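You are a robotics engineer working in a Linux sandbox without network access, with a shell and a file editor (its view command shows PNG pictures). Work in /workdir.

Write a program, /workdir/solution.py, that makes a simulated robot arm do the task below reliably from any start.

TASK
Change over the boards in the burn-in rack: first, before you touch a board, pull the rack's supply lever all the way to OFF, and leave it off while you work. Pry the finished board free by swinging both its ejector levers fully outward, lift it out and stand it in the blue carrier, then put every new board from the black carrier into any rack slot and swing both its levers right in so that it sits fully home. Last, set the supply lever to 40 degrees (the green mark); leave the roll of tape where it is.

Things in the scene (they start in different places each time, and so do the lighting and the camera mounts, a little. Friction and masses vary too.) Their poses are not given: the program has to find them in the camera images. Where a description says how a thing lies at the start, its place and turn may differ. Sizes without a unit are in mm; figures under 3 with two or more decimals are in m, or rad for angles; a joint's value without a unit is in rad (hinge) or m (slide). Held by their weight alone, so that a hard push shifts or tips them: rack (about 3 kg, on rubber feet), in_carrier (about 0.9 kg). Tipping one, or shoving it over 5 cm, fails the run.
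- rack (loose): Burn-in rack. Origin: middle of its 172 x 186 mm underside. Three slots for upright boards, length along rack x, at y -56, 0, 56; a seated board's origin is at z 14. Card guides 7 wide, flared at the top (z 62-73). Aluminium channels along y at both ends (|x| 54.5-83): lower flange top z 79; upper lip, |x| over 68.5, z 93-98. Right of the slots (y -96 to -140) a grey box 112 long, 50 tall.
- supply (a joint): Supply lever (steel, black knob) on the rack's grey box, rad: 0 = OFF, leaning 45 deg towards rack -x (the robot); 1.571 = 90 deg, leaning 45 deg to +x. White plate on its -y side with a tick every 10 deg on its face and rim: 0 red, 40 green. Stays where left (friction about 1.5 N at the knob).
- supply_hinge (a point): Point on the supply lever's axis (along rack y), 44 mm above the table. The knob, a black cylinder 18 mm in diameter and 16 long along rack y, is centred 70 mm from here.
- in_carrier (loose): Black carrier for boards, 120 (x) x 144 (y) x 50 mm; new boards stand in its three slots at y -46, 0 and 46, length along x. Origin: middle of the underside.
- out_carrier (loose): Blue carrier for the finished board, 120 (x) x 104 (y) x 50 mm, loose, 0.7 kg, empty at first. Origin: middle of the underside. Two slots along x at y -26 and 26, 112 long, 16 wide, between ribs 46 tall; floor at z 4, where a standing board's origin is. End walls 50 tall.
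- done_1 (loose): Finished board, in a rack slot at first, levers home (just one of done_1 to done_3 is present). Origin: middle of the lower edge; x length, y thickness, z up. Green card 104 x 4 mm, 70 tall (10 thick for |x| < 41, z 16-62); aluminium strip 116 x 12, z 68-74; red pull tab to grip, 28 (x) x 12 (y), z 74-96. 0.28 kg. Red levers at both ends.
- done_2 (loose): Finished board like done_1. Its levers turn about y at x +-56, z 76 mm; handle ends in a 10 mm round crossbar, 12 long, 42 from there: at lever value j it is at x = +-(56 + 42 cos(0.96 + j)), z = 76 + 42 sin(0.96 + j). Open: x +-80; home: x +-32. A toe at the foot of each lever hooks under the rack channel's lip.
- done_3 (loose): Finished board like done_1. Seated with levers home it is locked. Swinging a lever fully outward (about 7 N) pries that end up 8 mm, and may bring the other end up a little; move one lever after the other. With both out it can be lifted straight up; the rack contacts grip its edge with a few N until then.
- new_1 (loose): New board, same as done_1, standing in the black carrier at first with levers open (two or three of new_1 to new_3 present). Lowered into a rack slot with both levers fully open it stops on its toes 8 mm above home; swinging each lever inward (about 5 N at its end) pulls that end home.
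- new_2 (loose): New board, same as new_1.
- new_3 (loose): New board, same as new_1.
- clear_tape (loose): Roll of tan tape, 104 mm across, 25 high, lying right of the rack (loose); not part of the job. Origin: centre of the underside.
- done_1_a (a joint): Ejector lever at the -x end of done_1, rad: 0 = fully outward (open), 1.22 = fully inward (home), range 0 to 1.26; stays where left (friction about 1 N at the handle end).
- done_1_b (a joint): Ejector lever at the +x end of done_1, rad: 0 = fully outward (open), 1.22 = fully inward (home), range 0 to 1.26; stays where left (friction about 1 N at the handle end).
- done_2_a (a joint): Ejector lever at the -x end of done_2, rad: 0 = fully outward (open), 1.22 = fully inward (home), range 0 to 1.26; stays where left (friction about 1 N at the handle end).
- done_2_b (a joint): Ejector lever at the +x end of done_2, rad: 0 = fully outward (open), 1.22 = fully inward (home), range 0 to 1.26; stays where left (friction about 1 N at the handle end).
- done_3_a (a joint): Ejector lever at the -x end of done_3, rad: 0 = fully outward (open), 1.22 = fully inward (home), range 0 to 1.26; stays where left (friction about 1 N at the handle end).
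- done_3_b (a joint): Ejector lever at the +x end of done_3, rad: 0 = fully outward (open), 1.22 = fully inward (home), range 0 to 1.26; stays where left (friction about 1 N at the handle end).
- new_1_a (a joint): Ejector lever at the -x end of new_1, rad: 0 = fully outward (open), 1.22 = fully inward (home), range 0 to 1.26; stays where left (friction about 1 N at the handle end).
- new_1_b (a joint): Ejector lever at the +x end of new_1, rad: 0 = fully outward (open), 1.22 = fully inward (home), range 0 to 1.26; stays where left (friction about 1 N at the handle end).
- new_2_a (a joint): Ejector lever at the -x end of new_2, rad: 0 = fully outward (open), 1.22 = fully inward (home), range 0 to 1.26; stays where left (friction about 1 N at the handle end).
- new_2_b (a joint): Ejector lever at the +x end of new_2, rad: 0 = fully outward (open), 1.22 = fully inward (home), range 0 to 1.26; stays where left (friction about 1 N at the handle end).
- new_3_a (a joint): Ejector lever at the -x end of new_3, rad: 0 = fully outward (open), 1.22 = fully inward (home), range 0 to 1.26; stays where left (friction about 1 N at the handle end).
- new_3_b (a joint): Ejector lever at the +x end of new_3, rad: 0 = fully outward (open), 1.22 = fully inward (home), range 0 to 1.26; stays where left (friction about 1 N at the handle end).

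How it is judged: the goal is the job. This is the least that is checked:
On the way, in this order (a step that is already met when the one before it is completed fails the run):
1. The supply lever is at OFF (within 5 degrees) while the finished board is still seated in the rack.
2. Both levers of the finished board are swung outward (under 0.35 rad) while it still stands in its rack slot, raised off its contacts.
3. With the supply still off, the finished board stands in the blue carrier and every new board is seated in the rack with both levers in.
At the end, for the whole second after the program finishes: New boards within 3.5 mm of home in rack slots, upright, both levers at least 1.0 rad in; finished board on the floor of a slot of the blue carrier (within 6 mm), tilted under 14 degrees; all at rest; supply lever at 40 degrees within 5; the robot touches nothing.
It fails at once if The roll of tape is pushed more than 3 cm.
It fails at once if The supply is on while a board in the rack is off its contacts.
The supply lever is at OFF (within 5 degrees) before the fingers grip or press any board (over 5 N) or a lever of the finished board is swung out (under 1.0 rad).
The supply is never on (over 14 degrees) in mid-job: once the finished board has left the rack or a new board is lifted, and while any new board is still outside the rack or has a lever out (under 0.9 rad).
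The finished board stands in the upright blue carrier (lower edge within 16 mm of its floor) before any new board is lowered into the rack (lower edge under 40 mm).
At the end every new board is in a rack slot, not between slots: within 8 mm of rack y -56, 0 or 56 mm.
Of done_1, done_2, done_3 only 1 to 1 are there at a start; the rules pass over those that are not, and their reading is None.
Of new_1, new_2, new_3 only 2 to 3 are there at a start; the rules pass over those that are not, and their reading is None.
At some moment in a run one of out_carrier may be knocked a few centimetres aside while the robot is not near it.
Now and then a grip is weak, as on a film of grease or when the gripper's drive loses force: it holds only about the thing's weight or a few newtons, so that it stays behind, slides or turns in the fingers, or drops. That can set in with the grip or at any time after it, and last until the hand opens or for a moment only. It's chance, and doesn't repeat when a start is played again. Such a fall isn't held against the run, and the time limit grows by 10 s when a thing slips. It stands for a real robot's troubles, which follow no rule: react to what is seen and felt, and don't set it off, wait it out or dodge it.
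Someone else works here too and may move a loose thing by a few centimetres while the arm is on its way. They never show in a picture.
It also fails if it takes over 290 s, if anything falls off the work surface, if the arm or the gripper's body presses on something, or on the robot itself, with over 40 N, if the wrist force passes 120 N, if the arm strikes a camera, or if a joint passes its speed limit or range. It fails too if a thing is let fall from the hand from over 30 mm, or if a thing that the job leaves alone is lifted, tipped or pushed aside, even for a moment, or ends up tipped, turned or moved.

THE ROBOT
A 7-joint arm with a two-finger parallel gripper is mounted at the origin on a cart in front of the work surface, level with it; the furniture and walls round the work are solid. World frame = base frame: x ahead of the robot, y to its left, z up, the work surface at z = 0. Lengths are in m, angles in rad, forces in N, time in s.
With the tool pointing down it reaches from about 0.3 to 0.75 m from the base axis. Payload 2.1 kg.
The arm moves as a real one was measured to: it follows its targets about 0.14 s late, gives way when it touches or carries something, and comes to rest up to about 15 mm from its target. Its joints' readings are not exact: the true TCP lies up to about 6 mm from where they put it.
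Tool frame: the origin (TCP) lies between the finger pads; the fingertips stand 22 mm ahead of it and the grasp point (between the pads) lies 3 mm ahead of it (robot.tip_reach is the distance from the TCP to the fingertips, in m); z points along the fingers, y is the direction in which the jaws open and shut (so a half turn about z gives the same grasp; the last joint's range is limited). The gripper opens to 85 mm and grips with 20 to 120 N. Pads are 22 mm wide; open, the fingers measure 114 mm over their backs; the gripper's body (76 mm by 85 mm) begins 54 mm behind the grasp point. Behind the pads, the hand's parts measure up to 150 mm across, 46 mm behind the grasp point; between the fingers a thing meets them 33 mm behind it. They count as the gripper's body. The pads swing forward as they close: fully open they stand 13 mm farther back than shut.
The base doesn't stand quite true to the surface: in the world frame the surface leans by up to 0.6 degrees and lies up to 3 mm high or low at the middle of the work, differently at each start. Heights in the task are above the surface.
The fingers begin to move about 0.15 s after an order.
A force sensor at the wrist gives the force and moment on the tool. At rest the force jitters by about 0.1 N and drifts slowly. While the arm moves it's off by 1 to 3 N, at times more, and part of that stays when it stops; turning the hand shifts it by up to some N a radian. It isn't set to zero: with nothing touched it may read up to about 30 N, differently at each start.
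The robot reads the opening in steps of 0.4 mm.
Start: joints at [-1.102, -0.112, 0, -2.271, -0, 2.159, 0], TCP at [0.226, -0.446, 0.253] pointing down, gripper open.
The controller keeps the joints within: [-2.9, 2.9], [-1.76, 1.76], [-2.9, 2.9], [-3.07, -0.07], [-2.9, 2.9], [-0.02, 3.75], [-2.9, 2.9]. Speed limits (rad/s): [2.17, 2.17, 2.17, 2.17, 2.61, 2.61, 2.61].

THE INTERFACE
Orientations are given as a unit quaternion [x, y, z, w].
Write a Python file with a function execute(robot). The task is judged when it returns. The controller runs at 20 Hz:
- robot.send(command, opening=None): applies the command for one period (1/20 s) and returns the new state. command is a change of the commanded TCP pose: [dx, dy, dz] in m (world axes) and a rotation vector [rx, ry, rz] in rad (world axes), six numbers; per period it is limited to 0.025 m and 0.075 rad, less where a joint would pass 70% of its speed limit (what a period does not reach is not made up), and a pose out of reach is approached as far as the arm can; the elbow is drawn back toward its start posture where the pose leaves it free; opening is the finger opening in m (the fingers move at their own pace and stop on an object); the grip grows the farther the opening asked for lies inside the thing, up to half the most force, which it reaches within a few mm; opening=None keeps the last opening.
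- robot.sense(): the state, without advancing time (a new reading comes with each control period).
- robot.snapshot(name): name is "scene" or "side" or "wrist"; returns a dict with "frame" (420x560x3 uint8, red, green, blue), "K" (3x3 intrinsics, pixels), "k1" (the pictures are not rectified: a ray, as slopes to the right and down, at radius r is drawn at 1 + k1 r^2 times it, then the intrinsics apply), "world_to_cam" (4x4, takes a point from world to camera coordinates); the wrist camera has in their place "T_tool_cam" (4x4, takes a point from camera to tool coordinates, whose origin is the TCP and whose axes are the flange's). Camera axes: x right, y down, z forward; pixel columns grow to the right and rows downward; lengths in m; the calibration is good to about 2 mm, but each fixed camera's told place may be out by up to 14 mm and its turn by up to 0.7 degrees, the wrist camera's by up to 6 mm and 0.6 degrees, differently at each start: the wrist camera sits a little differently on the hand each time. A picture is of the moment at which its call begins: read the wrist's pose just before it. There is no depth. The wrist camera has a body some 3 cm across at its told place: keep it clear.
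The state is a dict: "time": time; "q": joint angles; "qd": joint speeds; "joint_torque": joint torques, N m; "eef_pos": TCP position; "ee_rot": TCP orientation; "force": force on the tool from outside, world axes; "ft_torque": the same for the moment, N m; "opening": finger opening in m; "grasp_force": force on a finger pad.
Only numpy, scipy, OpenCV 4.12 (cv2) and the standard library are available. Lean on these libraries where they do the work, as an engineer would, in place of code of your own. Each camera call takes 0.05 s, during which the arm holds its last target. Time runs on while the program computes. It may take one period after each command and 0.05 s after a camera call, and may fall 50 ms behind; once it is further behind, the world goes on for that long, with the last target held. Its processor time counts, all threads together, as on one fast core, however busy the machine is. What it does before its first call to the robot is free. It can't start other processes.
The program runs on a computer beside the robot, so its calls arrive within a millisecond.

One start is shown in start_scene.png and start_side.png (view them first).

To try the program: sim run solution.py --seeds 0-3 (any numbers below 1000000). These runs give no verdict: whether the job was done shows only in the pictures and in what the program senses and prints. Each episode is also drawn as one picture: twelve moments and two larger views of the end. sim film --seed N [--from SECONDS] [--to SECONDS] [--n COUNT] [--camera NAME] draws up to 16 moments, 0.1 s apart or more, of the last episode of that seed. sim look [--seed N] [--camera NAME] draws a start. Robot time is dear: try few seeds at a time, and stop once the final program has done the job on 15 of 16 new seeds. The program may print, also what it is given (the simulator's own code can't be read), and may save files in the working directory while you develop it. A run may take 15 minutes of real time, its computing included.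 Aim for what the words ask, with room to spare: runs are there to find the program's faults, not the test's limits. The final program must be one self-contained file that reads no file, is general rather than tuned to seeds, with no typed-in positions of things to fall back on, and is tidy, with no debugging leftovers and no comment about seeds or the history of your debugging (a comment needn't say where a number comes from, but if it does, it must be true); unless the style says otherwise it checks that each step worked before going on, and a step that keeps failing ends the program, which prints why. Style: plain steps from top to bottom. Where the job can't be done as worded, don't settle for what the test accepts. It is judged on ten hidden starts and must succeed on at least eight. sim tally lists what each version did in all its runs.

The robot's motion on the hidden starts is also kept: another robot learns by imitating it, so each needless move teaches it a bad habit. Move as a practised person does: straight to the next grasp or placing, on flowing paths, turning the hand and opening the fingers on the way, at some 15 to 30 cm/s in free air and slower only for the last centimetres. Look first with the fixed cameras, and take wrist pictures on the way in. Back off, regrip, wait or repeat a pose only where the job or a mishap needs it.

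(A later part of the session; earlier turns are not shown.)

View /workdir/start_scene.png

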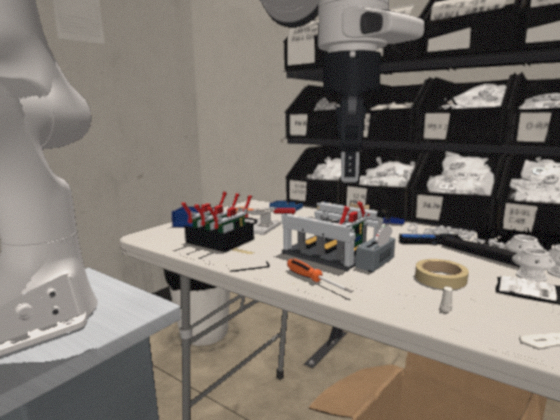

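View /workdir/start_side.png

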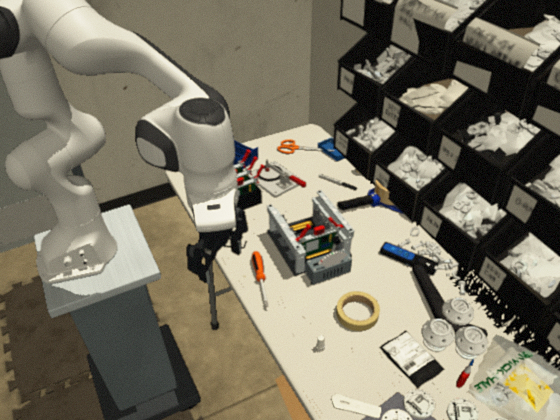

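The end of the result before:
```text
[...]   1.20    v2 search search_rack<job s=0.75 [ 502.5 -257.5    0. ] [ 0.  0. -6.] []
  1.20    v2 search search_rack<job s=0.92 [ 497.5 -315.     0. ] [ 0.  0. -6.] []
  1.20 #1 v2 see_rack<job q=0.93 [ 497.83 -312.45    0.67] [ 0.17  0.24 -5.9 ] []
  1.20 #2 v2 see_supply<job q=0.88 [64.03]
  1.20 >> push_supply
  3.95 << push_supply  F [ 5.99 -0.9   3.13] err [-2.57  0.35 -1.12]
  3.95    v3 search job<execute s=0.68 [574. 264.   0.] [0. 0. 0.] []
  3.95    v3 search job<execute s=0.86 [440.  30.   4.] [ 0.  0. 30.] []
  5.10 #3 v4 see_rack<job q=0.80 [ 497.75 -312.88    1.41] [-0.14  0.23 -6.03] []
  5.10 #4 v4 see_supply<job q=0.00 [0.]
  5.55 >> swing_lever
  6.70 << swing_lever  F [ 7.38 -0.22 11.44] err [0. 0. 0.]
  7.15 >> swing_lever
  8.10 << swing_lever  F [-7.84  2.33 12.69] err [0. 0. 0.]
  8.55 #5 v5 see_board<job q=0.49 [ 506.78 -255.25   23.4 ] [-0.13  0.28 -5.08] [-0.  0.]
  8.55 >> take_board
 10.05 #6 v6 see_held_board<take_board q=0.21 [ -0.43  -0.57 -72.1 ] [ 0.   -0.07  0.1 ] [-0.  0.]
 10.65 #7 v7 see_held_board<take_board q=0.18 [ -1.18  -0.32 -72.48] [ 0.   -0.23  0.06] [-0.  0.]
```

```bash
cd /workdir; cat > dev/show.py <<'E'
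import sys,pickle;sys.path.insert(0,'/workdir')
from solution import *
from dbg import *
from plot import plot
L=pickle.load(open(f'data/r{sys.argv[1]}.pkl','rb'))
if sys.argv[2]=='p':
    t0,t1=map(float,sys.argv[3:5]);S=[s for s in L['steps'] if t0<=s[0]['time']<=t1];t=[s[0]['time'] for s in S]
    rack=[f[4] for f in L['fits'] if f[3].startswith('see_rack') and L['views'][f[0]][2]['time']<=t1][-1];Ti=np.linalg.inv(matrix(rack))
    P=apply(Ti,np.array([s[2][:3] for s in S]))*1e3;Q=apply(Ti,np.array([s[1][:3] for s in S]))*1e3;F=np.array([s[3] for s in S])@Ti[:3,:3].T
    plot([('x',t,np.c_[P[:,0],Q[:,0]]),('z',t,np.c_[P[:,2],Q[:,2]]),('err',t,Q-P),('F',t,F),('speed',t,np.linalg.norm(np.gradient(P,t,axis=0),axis=1)),('grip',t,[(s[0]['grasp_force'],s[0]['opening']*1e3) for s in S])],'pics/a.png',H=200)
    if len(sys.argv)>5:
        for a,p,q,f,s in zip(t,P,Q,F,S):print(f'{a:.2f}',p.round(1),(q-p).round(1),f.round(1),round(s[0]['grasp_force'],1),round(s[0]['opening']*1e3,1))
else:
    ims=[]
    for a in sys.argv[2:]:
        if a[0]=='v':n,m,h=int(a[1:]),None,None
        else:n,m,h=L['fits'][int(a)][:3]
        v=View(*L['views'][n][:2])
        if h is not None:v.hidden=h
        im=draw(v,m,1.6);cv2.putText(im,a,(5,25),0,.8,(0,0,255),2);ims.append(im)
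    sheet(ims,'pics/b.png',2)
E
python3 dev/show.py 21729 4 5 6 7; python3 dev/show.py 21729 p 2.8 10.7 v
```

View /workdir/pics/b.png

```text
2.80 [  -1.2 -118.4  105.9] [-0.1  0.7 -1.6] [ 1.8 -0.2  1.9] 0.8 0.0
2.85 [  -7.6 -118.2  103.5] [ 0.4  0.4 -1.5] [ 1.4 -0.9  2. ] 0.7 0.0
2.90 [ -12.9 -117.9  100.7] [ 0.4  0.1 -1.2] [ 1.2 -1.   2.2] 0.6 0.0
2.95 [ -17.5 -117.6   97.4] [ 0.3 -0.2 -0.7] [ 1.3 -0.6  2. ] 0.6 0.0
3.00 [ -21.4 -117.4   94. ] [ 0.2 -0.3 -0. ] [ 1.  -0.7  1.7] 0.6 0.0
3.05 [ -24.7 -117.4   90.8] [ 0.2 -0.3  0.6] [ 0.8 -0.7  1.4] 0.5 0.0
3.10 [ -27.3 -117.5   88.1] [ 0.2 -0.2  1.1] [ 1.  -0.1  1.1] 0.5 0.0
3.15 [ -28.8 -117.7   86.3] [-0.2 -0.1  1.1] [2.2 0.3 2. ] 2.3 0.0
3.20 [ -28.7 -117.8   85.9] [-1.6  0.1  0.1] [ 3.1 -0.   2.8] 1.5 0.0
3.25 [ -28.8 -117.7   86. ] [-2.3  0.  -0.8] [ 3.4 -0.7  1.8] 1.9 0.0
3.30 [ -28.8 -117.8   85.8] [-2.7  0.1 -1.1] [ 3.7 -0.6  2.2] 1.6 0.0
3.35 [ -28.8 -117.8   85.7] [-2.8  0.1 -1.1] [ 3.6 -0.2  3.7] 1.9 0.0
3.40 [ -28.9 -117.7   85.8] [-2.7  0.  -1.2] [ 4.5 -0.4  2.9] 2.6 0.0
3.45 [ -28.9 -117.7   85.8] [-2.7  0.  -1.2] [ 5.4 -0.8  1.9] 2.8 0.0
3.50 [ -28.9 -117.7   85.8] [-2.7  0.1 -1.2] [ 5.7 -0.7  1.9] 2.8 0.0
3.55 [ -29.  -117.8   85.8] [-2.6  0.1 -1.2] [ 5.8 -0.6  1.9] 2.9 0.0
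3.60 [ -29.  -117.8   85.8] [-2.6  0.1 -1.2] [ 6.  -0.3  1.8] 3.1 0.0
3.65 [ -29.  -117.8   85.8] [-2.6  0.1 -1.2] [ 6.1 -0.1  1.9] 3.1 0.0
3.70 [ -29.  -117.8   85.8] [-2.6  0.1 -1.2] [6.2 0.  2. ] 3.2 0.0
3.75 [ -29.  -117.8   85.8] [-2.6  0.1 -1.2] [6.2 0.  2.2] 3.1 0.0
3.80 [ -29.  -117.8   85.7] [-2.6  0.1 -1.2] [ 6.1 -0.2  2.6] 3.0 0.0
3.85 [ -29.  -117.8   85.7] [-2.6  0.1 -1.1] [ 6.  -0.3  3. ] 3.0 0.0
3.90 [ -29.  -117.8   85.7] [-2.6  0.1 -1.1] [ 6.  -0.4  3.1] 3.0 0.0
3.95 [ -29.  -117.8   85.7] [-2.6  0.1 -1.1] [ 6.  -0.3  3.2] 3.0 0.0
4.05 [ -29.  -117.8   85.9] [-2.3  0.1  0.8] [ 6.2 -0.3  2. ] 3.3 0.0
4.10 [ -28.9 -117.7   86.7] [-1.8 -0.   4. ] [ 6.4 -0.8 -3.1] 3.2 0.0
4.15 [ -29.1 -117.4   88.9] [-0.7 -0.4  8.3] [ 5.9 -0.9 -7.1] 2.8 -0.0
4.20 [ -29.3 -117.3   94.9] [ 0.7 -0.5 10.8] [ 3.  -0.3 -5.1] 0.0 0.0
4.25 [ -29.6 -118.1  105.9] [2.4 0.2 9.5] [ 0.2 -0.5 -2.4] 0.0 0.0
4.30 [ -27.9 -119.7  120.7] [2.2 1.8 4.9] [ 0.1 -1.1 -0.8] 0.0 0.0
4.35 [ -25.6 -120.2  135.9] [ 1.2  2.4 -0.6] [ 0.5 -1.8  0.9] 0.0 0.0
4.40 [ -24.1 -118.1  148.1] [ 1.1  1.5 -4.6] [ 0.3 -2.1  2.7] 0.0 0.0
4.45 [ -23.3 -113.6  155.4] [ 1.5  0.1 -5.8] [-0.  -1.4  3.5] 0.0 0.0
4.50 [ -22.4 -107.5  157.6] [ 1.7 -0.7 -4. ] [-0.  -1.1  2.8] 0.0 0.0
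4.55 [-21.9 -99.6 156.1] [ 2.4 -0.8 -0.7] [ 0.1 -0.9  1.6] 0.0 0.0
4.60 [-20.9 -90.3 153.4] [2.8 0.  2.8] [-0.  -0.9  0.1] 0.0 0.0
4.65 [-18.9 -79.4 151.7] [2.3 1.4 5.1] [-0.1 -1.7 -0.9] 0.0 0.0
4.70 [-15.9 -66.2 152.2] [1.1 2.3 5.5] [-0.2 -2.6 -1.1] 0.0 0.0
4.75 [-12.7 -50.4 154.7] [-0.3  1.9  3.8] [-0.1 -2.9 -0.3] 0.0 0.0
4.80 [ -9.8 -32.9 158.3] [-1.2  0.3  1.2] [ 0.3 -2.   0.1] 0.0 0.0
4.85 [ -7.9 -14.9 161.6] [-1.1 -1.6 -1.2] [ 0.8 -0.9  0.5] 0.0 0.0
4.90 [ -7.2   2.  163.6] [ 0.2 -3.1 -2.3] [1.1 0.  1.3] 0.0 0.0
4.95 [ -7.4  16.8 164.1] [ 2.1 -3.5 -2. ] [0.7 1.  1.4] 0.0 0.0
5.00 [ -7.6  28.8 163.7] [ 3.9 -2.9 -0.8] [0.1 1.2 0.8] 0.0 0.0
5.05 [ -7.   38.3 163.1] [ 4.6 -1.8  0.4] [-0.4  0.9  0.2] 0.0 0.0
5.10 [ -5.4  45.6 162.8] [ 3.9 -0.9  1.1] [-0.8  0.7 -0.3] 0.0 0.0
5.20 [ -1.6  54.8 162.9] [ 1.3 -1.  -0.9] [-0.1  0.6  0.1] 0.0 0.0
5.25 [ -0.7  56.7 161.6] [ 0.5 -1.4 -4. ] [0.7 0.1 1.8] 0.0 0.0
5.30 [ -0.5  57.  156.7] [ 0.4 -1.3 -5.8] [0.9 0.  3. ] 0.0 0.0
5.35 [ -1.6  56.2 147.6] [ 1.5 -0.4 -4.7] [0.7 0.1 3. ] 0.0 0.0
5.40 [ -3.2  55.5 135.9] [ 3.2  0.3 -1.1] [-0.4 -0.   1.2] 0.0 0.0
5.45 [ -4.1  55.4 124.3] [4.1 0.5 3.3] [-1.1 -0.3 -0.9] 0.0 0.0
5.50 [ -3.7  55.5 115.5] [3.7 0.5 7. ] [-0.9 -0.8 -1.8] 0.0 0.0
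5.55 [ -2.4  55.9 110.9] [2.4 0.1 8.8] [-0.3 -0.7 -2.3] 0.0 0.0
5.60 [ -0.5  56.2 111.4] [ 0.5 -0.2  7.6] [ 0.7  0.3 -0.1] 0.0 0.0
5.65 [  1.2  56.  114.8] [-1.4  0.   4.1] [0.9 0.4 1.3] 0.0 0.0
5.70 [  1.1  55.6 118.5] [-1.8  0.4  0.2] [1.5 0.2 2.4] 0.0 0.0
5.75 [ -0.7  55.3 120.7] [-1.   0.7 -2.2] [ 1.8 -0.1  3.4] 0.0 0.0
5.80 [ -4.1  55.5 120.5] [ 1.   0.5 -2.4] [ 1.5 -0.1  3.5] 0.0 0.0
5.85 [ -7.3  55.9 118.5] [ 2.3  0.1 -0.8] [0.8 0.2 2.7] 0.0 0.0
5.90 [ -9.8  56.4 116. ] [ 2.4 -0.4  1.5] [0.6 0.  2. ] 0.0 0.0
5.95 [-11.9  56.4 114.2] [ 2.  -0.4  3.4] [0.9 0.2 1.5] 0.0 0.0
6.00 [-13.8  55.9 114.1] [0.8 0.1 4.1] [1.2 0.6 1. ] 0.0 0.0
6.05 [-15.5  55.  115.9] [-0.6  1.   3.6] [1.3 0.4 1. ] 0.0 0.0
6.10 [-17.8  54.4 119. ] [-1.3  1.6  2.7] [2.  0.2 0.9] 0.5 0.0
6.15 [-20.9  54.4 122.6] [-1.6  1.6  1.7] [2.5 0.1 1. ] 0.5 0.0
6.20 [-24.9  54.9 125.9] [-1.4  1.1  0.6] [ 2.4 -0.1  1.4] 0.6 0.0
6.25 [-29.6  55.7 128.5] [-0.7  0.3 -0.2] [ 2.2 -0.   1.6] 0.6 0.0
6.30 [-34.8  56.4 130.2] [ 0.3 -0.4 -0.5] [1.9 0.1 1.7] 0.6 0.0
6.35 [-39.   56.4 131.7] [ 0.1 -0.4 -1. ] [2.5 0.4 2.3] 1.4 0.0
6.40 [-42.1  56.  132.8] [-1.1  0.  -1.5] [3.4 0.6 2.7] 1.4 0.0
6.45 [-45.2  55.6 133.3] [-2.   0.4 -2. ] [4.6 0.5 3.5] 3.1 0.0
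6.50 [-47.2  55.4 133.9] [-3.9  0.6 -2.8] [5.9 0.4 4.6] 3.2 0.0
6.55 [-48.9  55.3 134.2] [-5.4  0.7 -3.6] [6.5 0.1 6.2] 4.2 -0.0
6.60 [-50.9  55.2 134.4] [-6.4  0.8 -4.5] [7.1 0.2 8.3] 4.9 -0.0
6.65 [-53.1  55.  134.6] [-6.5  1.  -5.5] [ 7.5  0.5 10. ] 5.3 -0.0
6.70 [-55.9  54.8 134.7] [-5.7  1.2 -6.3] [ 7.3  0.5 11.5] 5.5 -0.0
6.75 [-58.3  54.6 134.8] [ 2.7  0.2 -0.2] [ 5.2  0.4 12. ] 4.9 -0.0
6.80 [-59.   54.4 135.2] [ 5.3  0.4 -1. ] [2.7 0.  9.9] 3.2 -0.0
6.85 [-58.2  54.9 135.6] [ 8.7  0.1 -2.5] [ 0.6 -0.3  5.7] 0.3 -0.0
6.90 [-54.7  55.8 135.5] [11.6 -0.7 -3.9] [-1.9 -0.1  3.3] 0.0 0.0
6.95 [-45.6  56.3 134.9] [10.7 -1.1 -5.3] [-2.6  0.2  3.1] 0.0 0.0
7.00 [-32.3  56.1 133. ] [ 6.4 -0.7 -5.6] [-0.9  0.2  3.5] 0.0 0.0
7.05 [-18.9  56.2 128.7] [ 1.8 -0.6 -3.5] [ 1.3 -0.   4. ] 0.0 0.0
7.10 [ -8.5  56.6 122.2] [-1.1 -0.8  1.2] [2.8 0.2 3.6] 0.0 0.0
7.15 [ -2.   56.7 115.2] [-2.2 -0.8  6.9] [3.  0.9 4.2] 2.3 0.0
7.20 [  1.7  55.8 112.1] [-2.7  0.2  9.2] [0.5 0.9 9.6] 8.2 0.0
7.25 [  2.4  54.5 114.4] [-2.2  1.5  6.5] [0.1 0.1 7.3] 0.0 0.0
7.30 [  1.9  54.1 118.1] [-1.1  1.9  2.6] [ 1.4 -0.6  1.4] 0.0 0.0
7.35 [  1.1  54.7 121.3] [ 0.6  1.3 -0.9] [ 0.7 -0.4  2.7] 0.0 0.0
7.40 [  1.1  55.8 122.9] [ 2.   0.2 -2.7] [-0.1  0.1  3.5] 0.0 0.0
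7.45 [  1.9  57.1 122.2] [ 3.1 -1.1 -2.5] [-0.4  0.5  3.2] 0.0 0.0
7.50 [  3.4  58.1 120.2] [ 3.9 -2.1 -0.6] [-0.1  0.7  2.5] 0.0 0.0
7.55 [  6.2  58.2 118.1] [ 3.8 -2.2  1.6] [0.  0.9 1.7] 0.0 0.0
7.60 [ 10.5  57.3 116.9] [ 2.4 -1.3  3.3] [0.4 0.8 1. ] 0.0 0.0
7.65 [ 14.9  56.2 117.3] [ 1.1 -0.2  4.2] [0.6 0.2 0.8] 0.0 0.0
7.70 [ 18.8  55.4 119.2] [0.4 0.6 4.5] [ 0.7 -0.1  0.8] 0.0 0.0
7.75 [ 22.6  55.1 122.3] [0.1 0.9 3.8] [ 0.7 -0.1  1.2] 0.0 0.0
7.80 [ 26.3  55.5 126. ] [0.3 0.5 2.1] [ 0.7 -0.   1.9] 0.0 0.0
7.85 [ 29.7  56.3 129.5] [ 1.  -0.3  0.3] [0.6 0.2 2.5] 0.3 0.0
7.90 [ 32.6  57.1 132. ] [ 2.4 -1.1 -0.9] [-0.3  0.6  3. ] 0.5 0.0
7.95 [ 35.9  57.3 133.2] [ 3.4 -1.3 -1.4] [-1.4  0.9  3.6] 1.1 0.0
8.00 [ 40.2  56.8 133.5] [ 3.4 -0.8 -1.3] [-2.3  0.7  5.3] 2.8 -0.0
8.05 [ 43.5  56.1 133.9] [ 4.2 -0.1 -1.8] [-5.6  1.2 10.1] 7.7 -0.0
8.10 [ 45.2  55.4 135. ] [ 6.2  0.6 -3.4] [-8.1  1.5 12.7] 6.2 -0.0
8.15 [ 48.8  54.6 136.2] [-3.9  0.8 -1.3] [-7.8  0.7 13.8] 8.0 -0.0
8.20 [ 50.6  54.1 137.2] [-7.8  1.3 -2.5] [-6.2  0.5 14.2] 5.5 -0.0
8.25 [ 50.1  53.9 137.2] [-11.8   1.6  -2.9] [-2.6  0.6 13.1] 5.8 -0.0
8.30 [ 48.   53.7 136.6] [-16.3   1.9  -3.1] [ 1.3  0.9 11.9] 3.1 6.0
8.35 [ 41.7  55.3 134.3] [-17.9   0.4  -1.7] [3.4 0.5 7.4] 0.0 13.4
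8.40 [ 29.7  56.9 129.7] [-14.1  -1.1   2. ] [2.5 0.2 3.5] 0.0 20.8
8.45 [ 16.6  57.2 125.5] [-8.1 -1.3  5.5] [-0.   0.7  1.4] 0.0 28.3
8.50 [  6.7  56.2 124.1] [-3.3 -0.2  6.3] [-1.5  0.7  0. ] 0.0 32.0
8.55 [  0.8  54.9 126. ] [-0.1  1.1  4.1] [-1.4  0.1  0.2] 0.0 32.0
8.65 [  0.   53.6 133.4] [ 0.2  2.6 -6. ] [ 0.4 -1.1  1.3] 0.0 32.0
8.70 [  1.   54.2 134. ] [ -0.4   2.3 -11.3] [ 0.9 -1.1  3.3] 0.0 32.0
8.75 [  2.1  55.6 130.1] [ -1.    1.3 -13.8] [ 1.  -0.5  4.3] 0.0 32.0
8.80 [  3.8  57.5 120.9] [ -2.1  -0.2 -11.8] [ 1.7 -0.2  4.3] 0.0 32.0
8.85 [  5.1  59.7 107.7] [-2.8 -2.  -5.2] [1.4 0.3 2.3] 0.0 32.0
8.90 [ 5.1 61.1 94. ] [-2.5 -3.   3.9] [ 1.6  0.2 -0. ] 0.0 32.0
8.95 [ 4.1 61.  83.3] [-1.3 -2.8 12.3] [ 1.5 -0.2 -2. ] 0.0 32.0
9.00 [ 2.6 59.7 78.8] [ 0.2 -1.5 16.4] [ 0.9 -0.3 -3.2] 0.0 32.0
9.05 [ 3.1 57.6 81. ] [-0.3  0.6 14.2] [ 0.7 -0.9 -2.1] 0.0 32.0
9.10 [ 4.9 56.2 86.6] [-2.1  2.   8.5] [ 1.1 -1.5  0.1] 0.0 32.0
9.15 [ 6.  56.2 92.3] [-3.1  2.   2.9] [ 1.8 -1.   1.7] 0.0 32.0
9.20 [ 5.8 57.  96.4] [-3.   1.2 -1.3] [ 1.8 -0.7  2.3] 0.0 32.0
9.25 [ 5.4 58.  98.3] [-2.5  0.2 -3.1] [ 1.8 -0.6  2.8] 0.0 32.0
9.30 [ 4.5 58.7 97.5] [-1.7 -0.5 -2.4] [ 2.  -0.3  2.4] 0.0 32.0
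9.35 [ 3.6 59.1 95.4] [-0.8 -0.9 -0.3] [ 1.8 -0.3  1.3] 0.0 32.0
9.40 [ 2.7 59.4 93.5] [ 0.1 -1.2  1.7] [ 1.1 -0.2  0.9] 0.0 32.0
9.45 [ 2.3 59.4 92.5] [ 0.5 -1.2  2.7] [ 1.  -0.2  0.6] 0.0 32.0
9.50 [ 2.6 58.9 92.7] [ 0.2 -0.7  2.5] [ 1.1 -0.2  0.5] 0.0 32.0
9.55 [ 3.5 58.2 93.7] [-0.6 -0.   1.4] [ 1.1 -0.3  0.7] 0.0 32.0
9.60 [ 4.2 57.7 94.8] [-1.4  0.5  0.3] [ 1.6 -0.6  1.4] 0.0 32.0
9.65 [ 4.6 57.6 95.3] [-1.8  0.6 -0.1] [ 1.9 -0.8  2. ] 0.0 32.0
9.70 [ 4.4 57.7 95.1] [-1.5  0.5  0.1] [ 1.6 -0.7  1.8] 0.0 32.0
9.75 [ 3.9 57.9 94.7] [-1.1  0.3  0.5] [ 1.2 -0.6  1.3] 0.0 32.0
9.80 [ 3.4 58.2 94.3] [-0.6  0.   0.9] [ 1.2 -0.5  1.1] 0.0 26.0
9.85 [ 3.3 58.2 94.1] [-0.4 -0.   1. ] [ 1.3 -0.3  1.1] 0.0 18.6
9.90 [ 3.3 58.3 94.1] [-0.4 -0.1  1. ] [ 1.2 -1.1  1.3] 23.6 11.5
9.95 [ 3.1 57.8 94.1] [-0.2  0.5  1. ] [ 1.6 -1.5  0.7] 60.3 10.4
10.00 [ 3.  57.6 94.1] [-0.2  0.6  1. ] [ 2.4 -1.2 -0.1] 60.3 10.4
10.05 [ 3.  57.7 94.1] [-0.2  0.5  1. ] [ 2.5 -1.3 -0.2] 60.3 10.4
10.15 [ 3.1 57.7 94.2] [-0.3  0.5  2.4] [ 2.4 -1.3 -0.5] 60.3 10.4
10.20 [ 3.2 57.7 94.6] [-0.4  0.5  4.9] [ 2.2 -1.3 -2.9] 59.8 10.4
10.25 [ 3.3 57.5 96.8] [-0.5  0.7  7.9] [ 1.4 -1.1 -4.5] 60.1 10.4
10.30 [  3.8  57.2 102.6] [-0.9  1.   9.4] [ 0.9 -0.7 -4.1] 60.0 10.4
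10.35 [  4.3  57.3 111.5] [-1.5  0.9  9.9] [  3.5  -1.  -10.3] 58.3 10.4
10.40 [  4.   58.3 120.6] [-1.1 -0.1 11.9] [  4.6  -1.4 -16.4] 58.5 10.4
10.45 [  2.   58.9 129.9] [ 0.8 -0.7 14.8] [  3.8  -1.8 -19.5] 59.3 10.4
10.50 [  1.9  57.9 142.2] [ 0.9  0.3 15.4] [  2.3  -0.2 -13.3] 62.1 10.4
10.55 [  4.9  56.8 159.3] [-2.   1.4 11.2] [ 1.1  0.7 -3. ] 62.2 10.4
10.60 [  7.   56.  178.1] [-4.2  2.2  4.7] [ 2.8 -1.1 -0.8] 62.2 10.4
10.65 [  6.2  56.8 194.9] [-3.4  1.4 -1.2] [ 3.2 -1.5  1.2] 62.2 10.4
```

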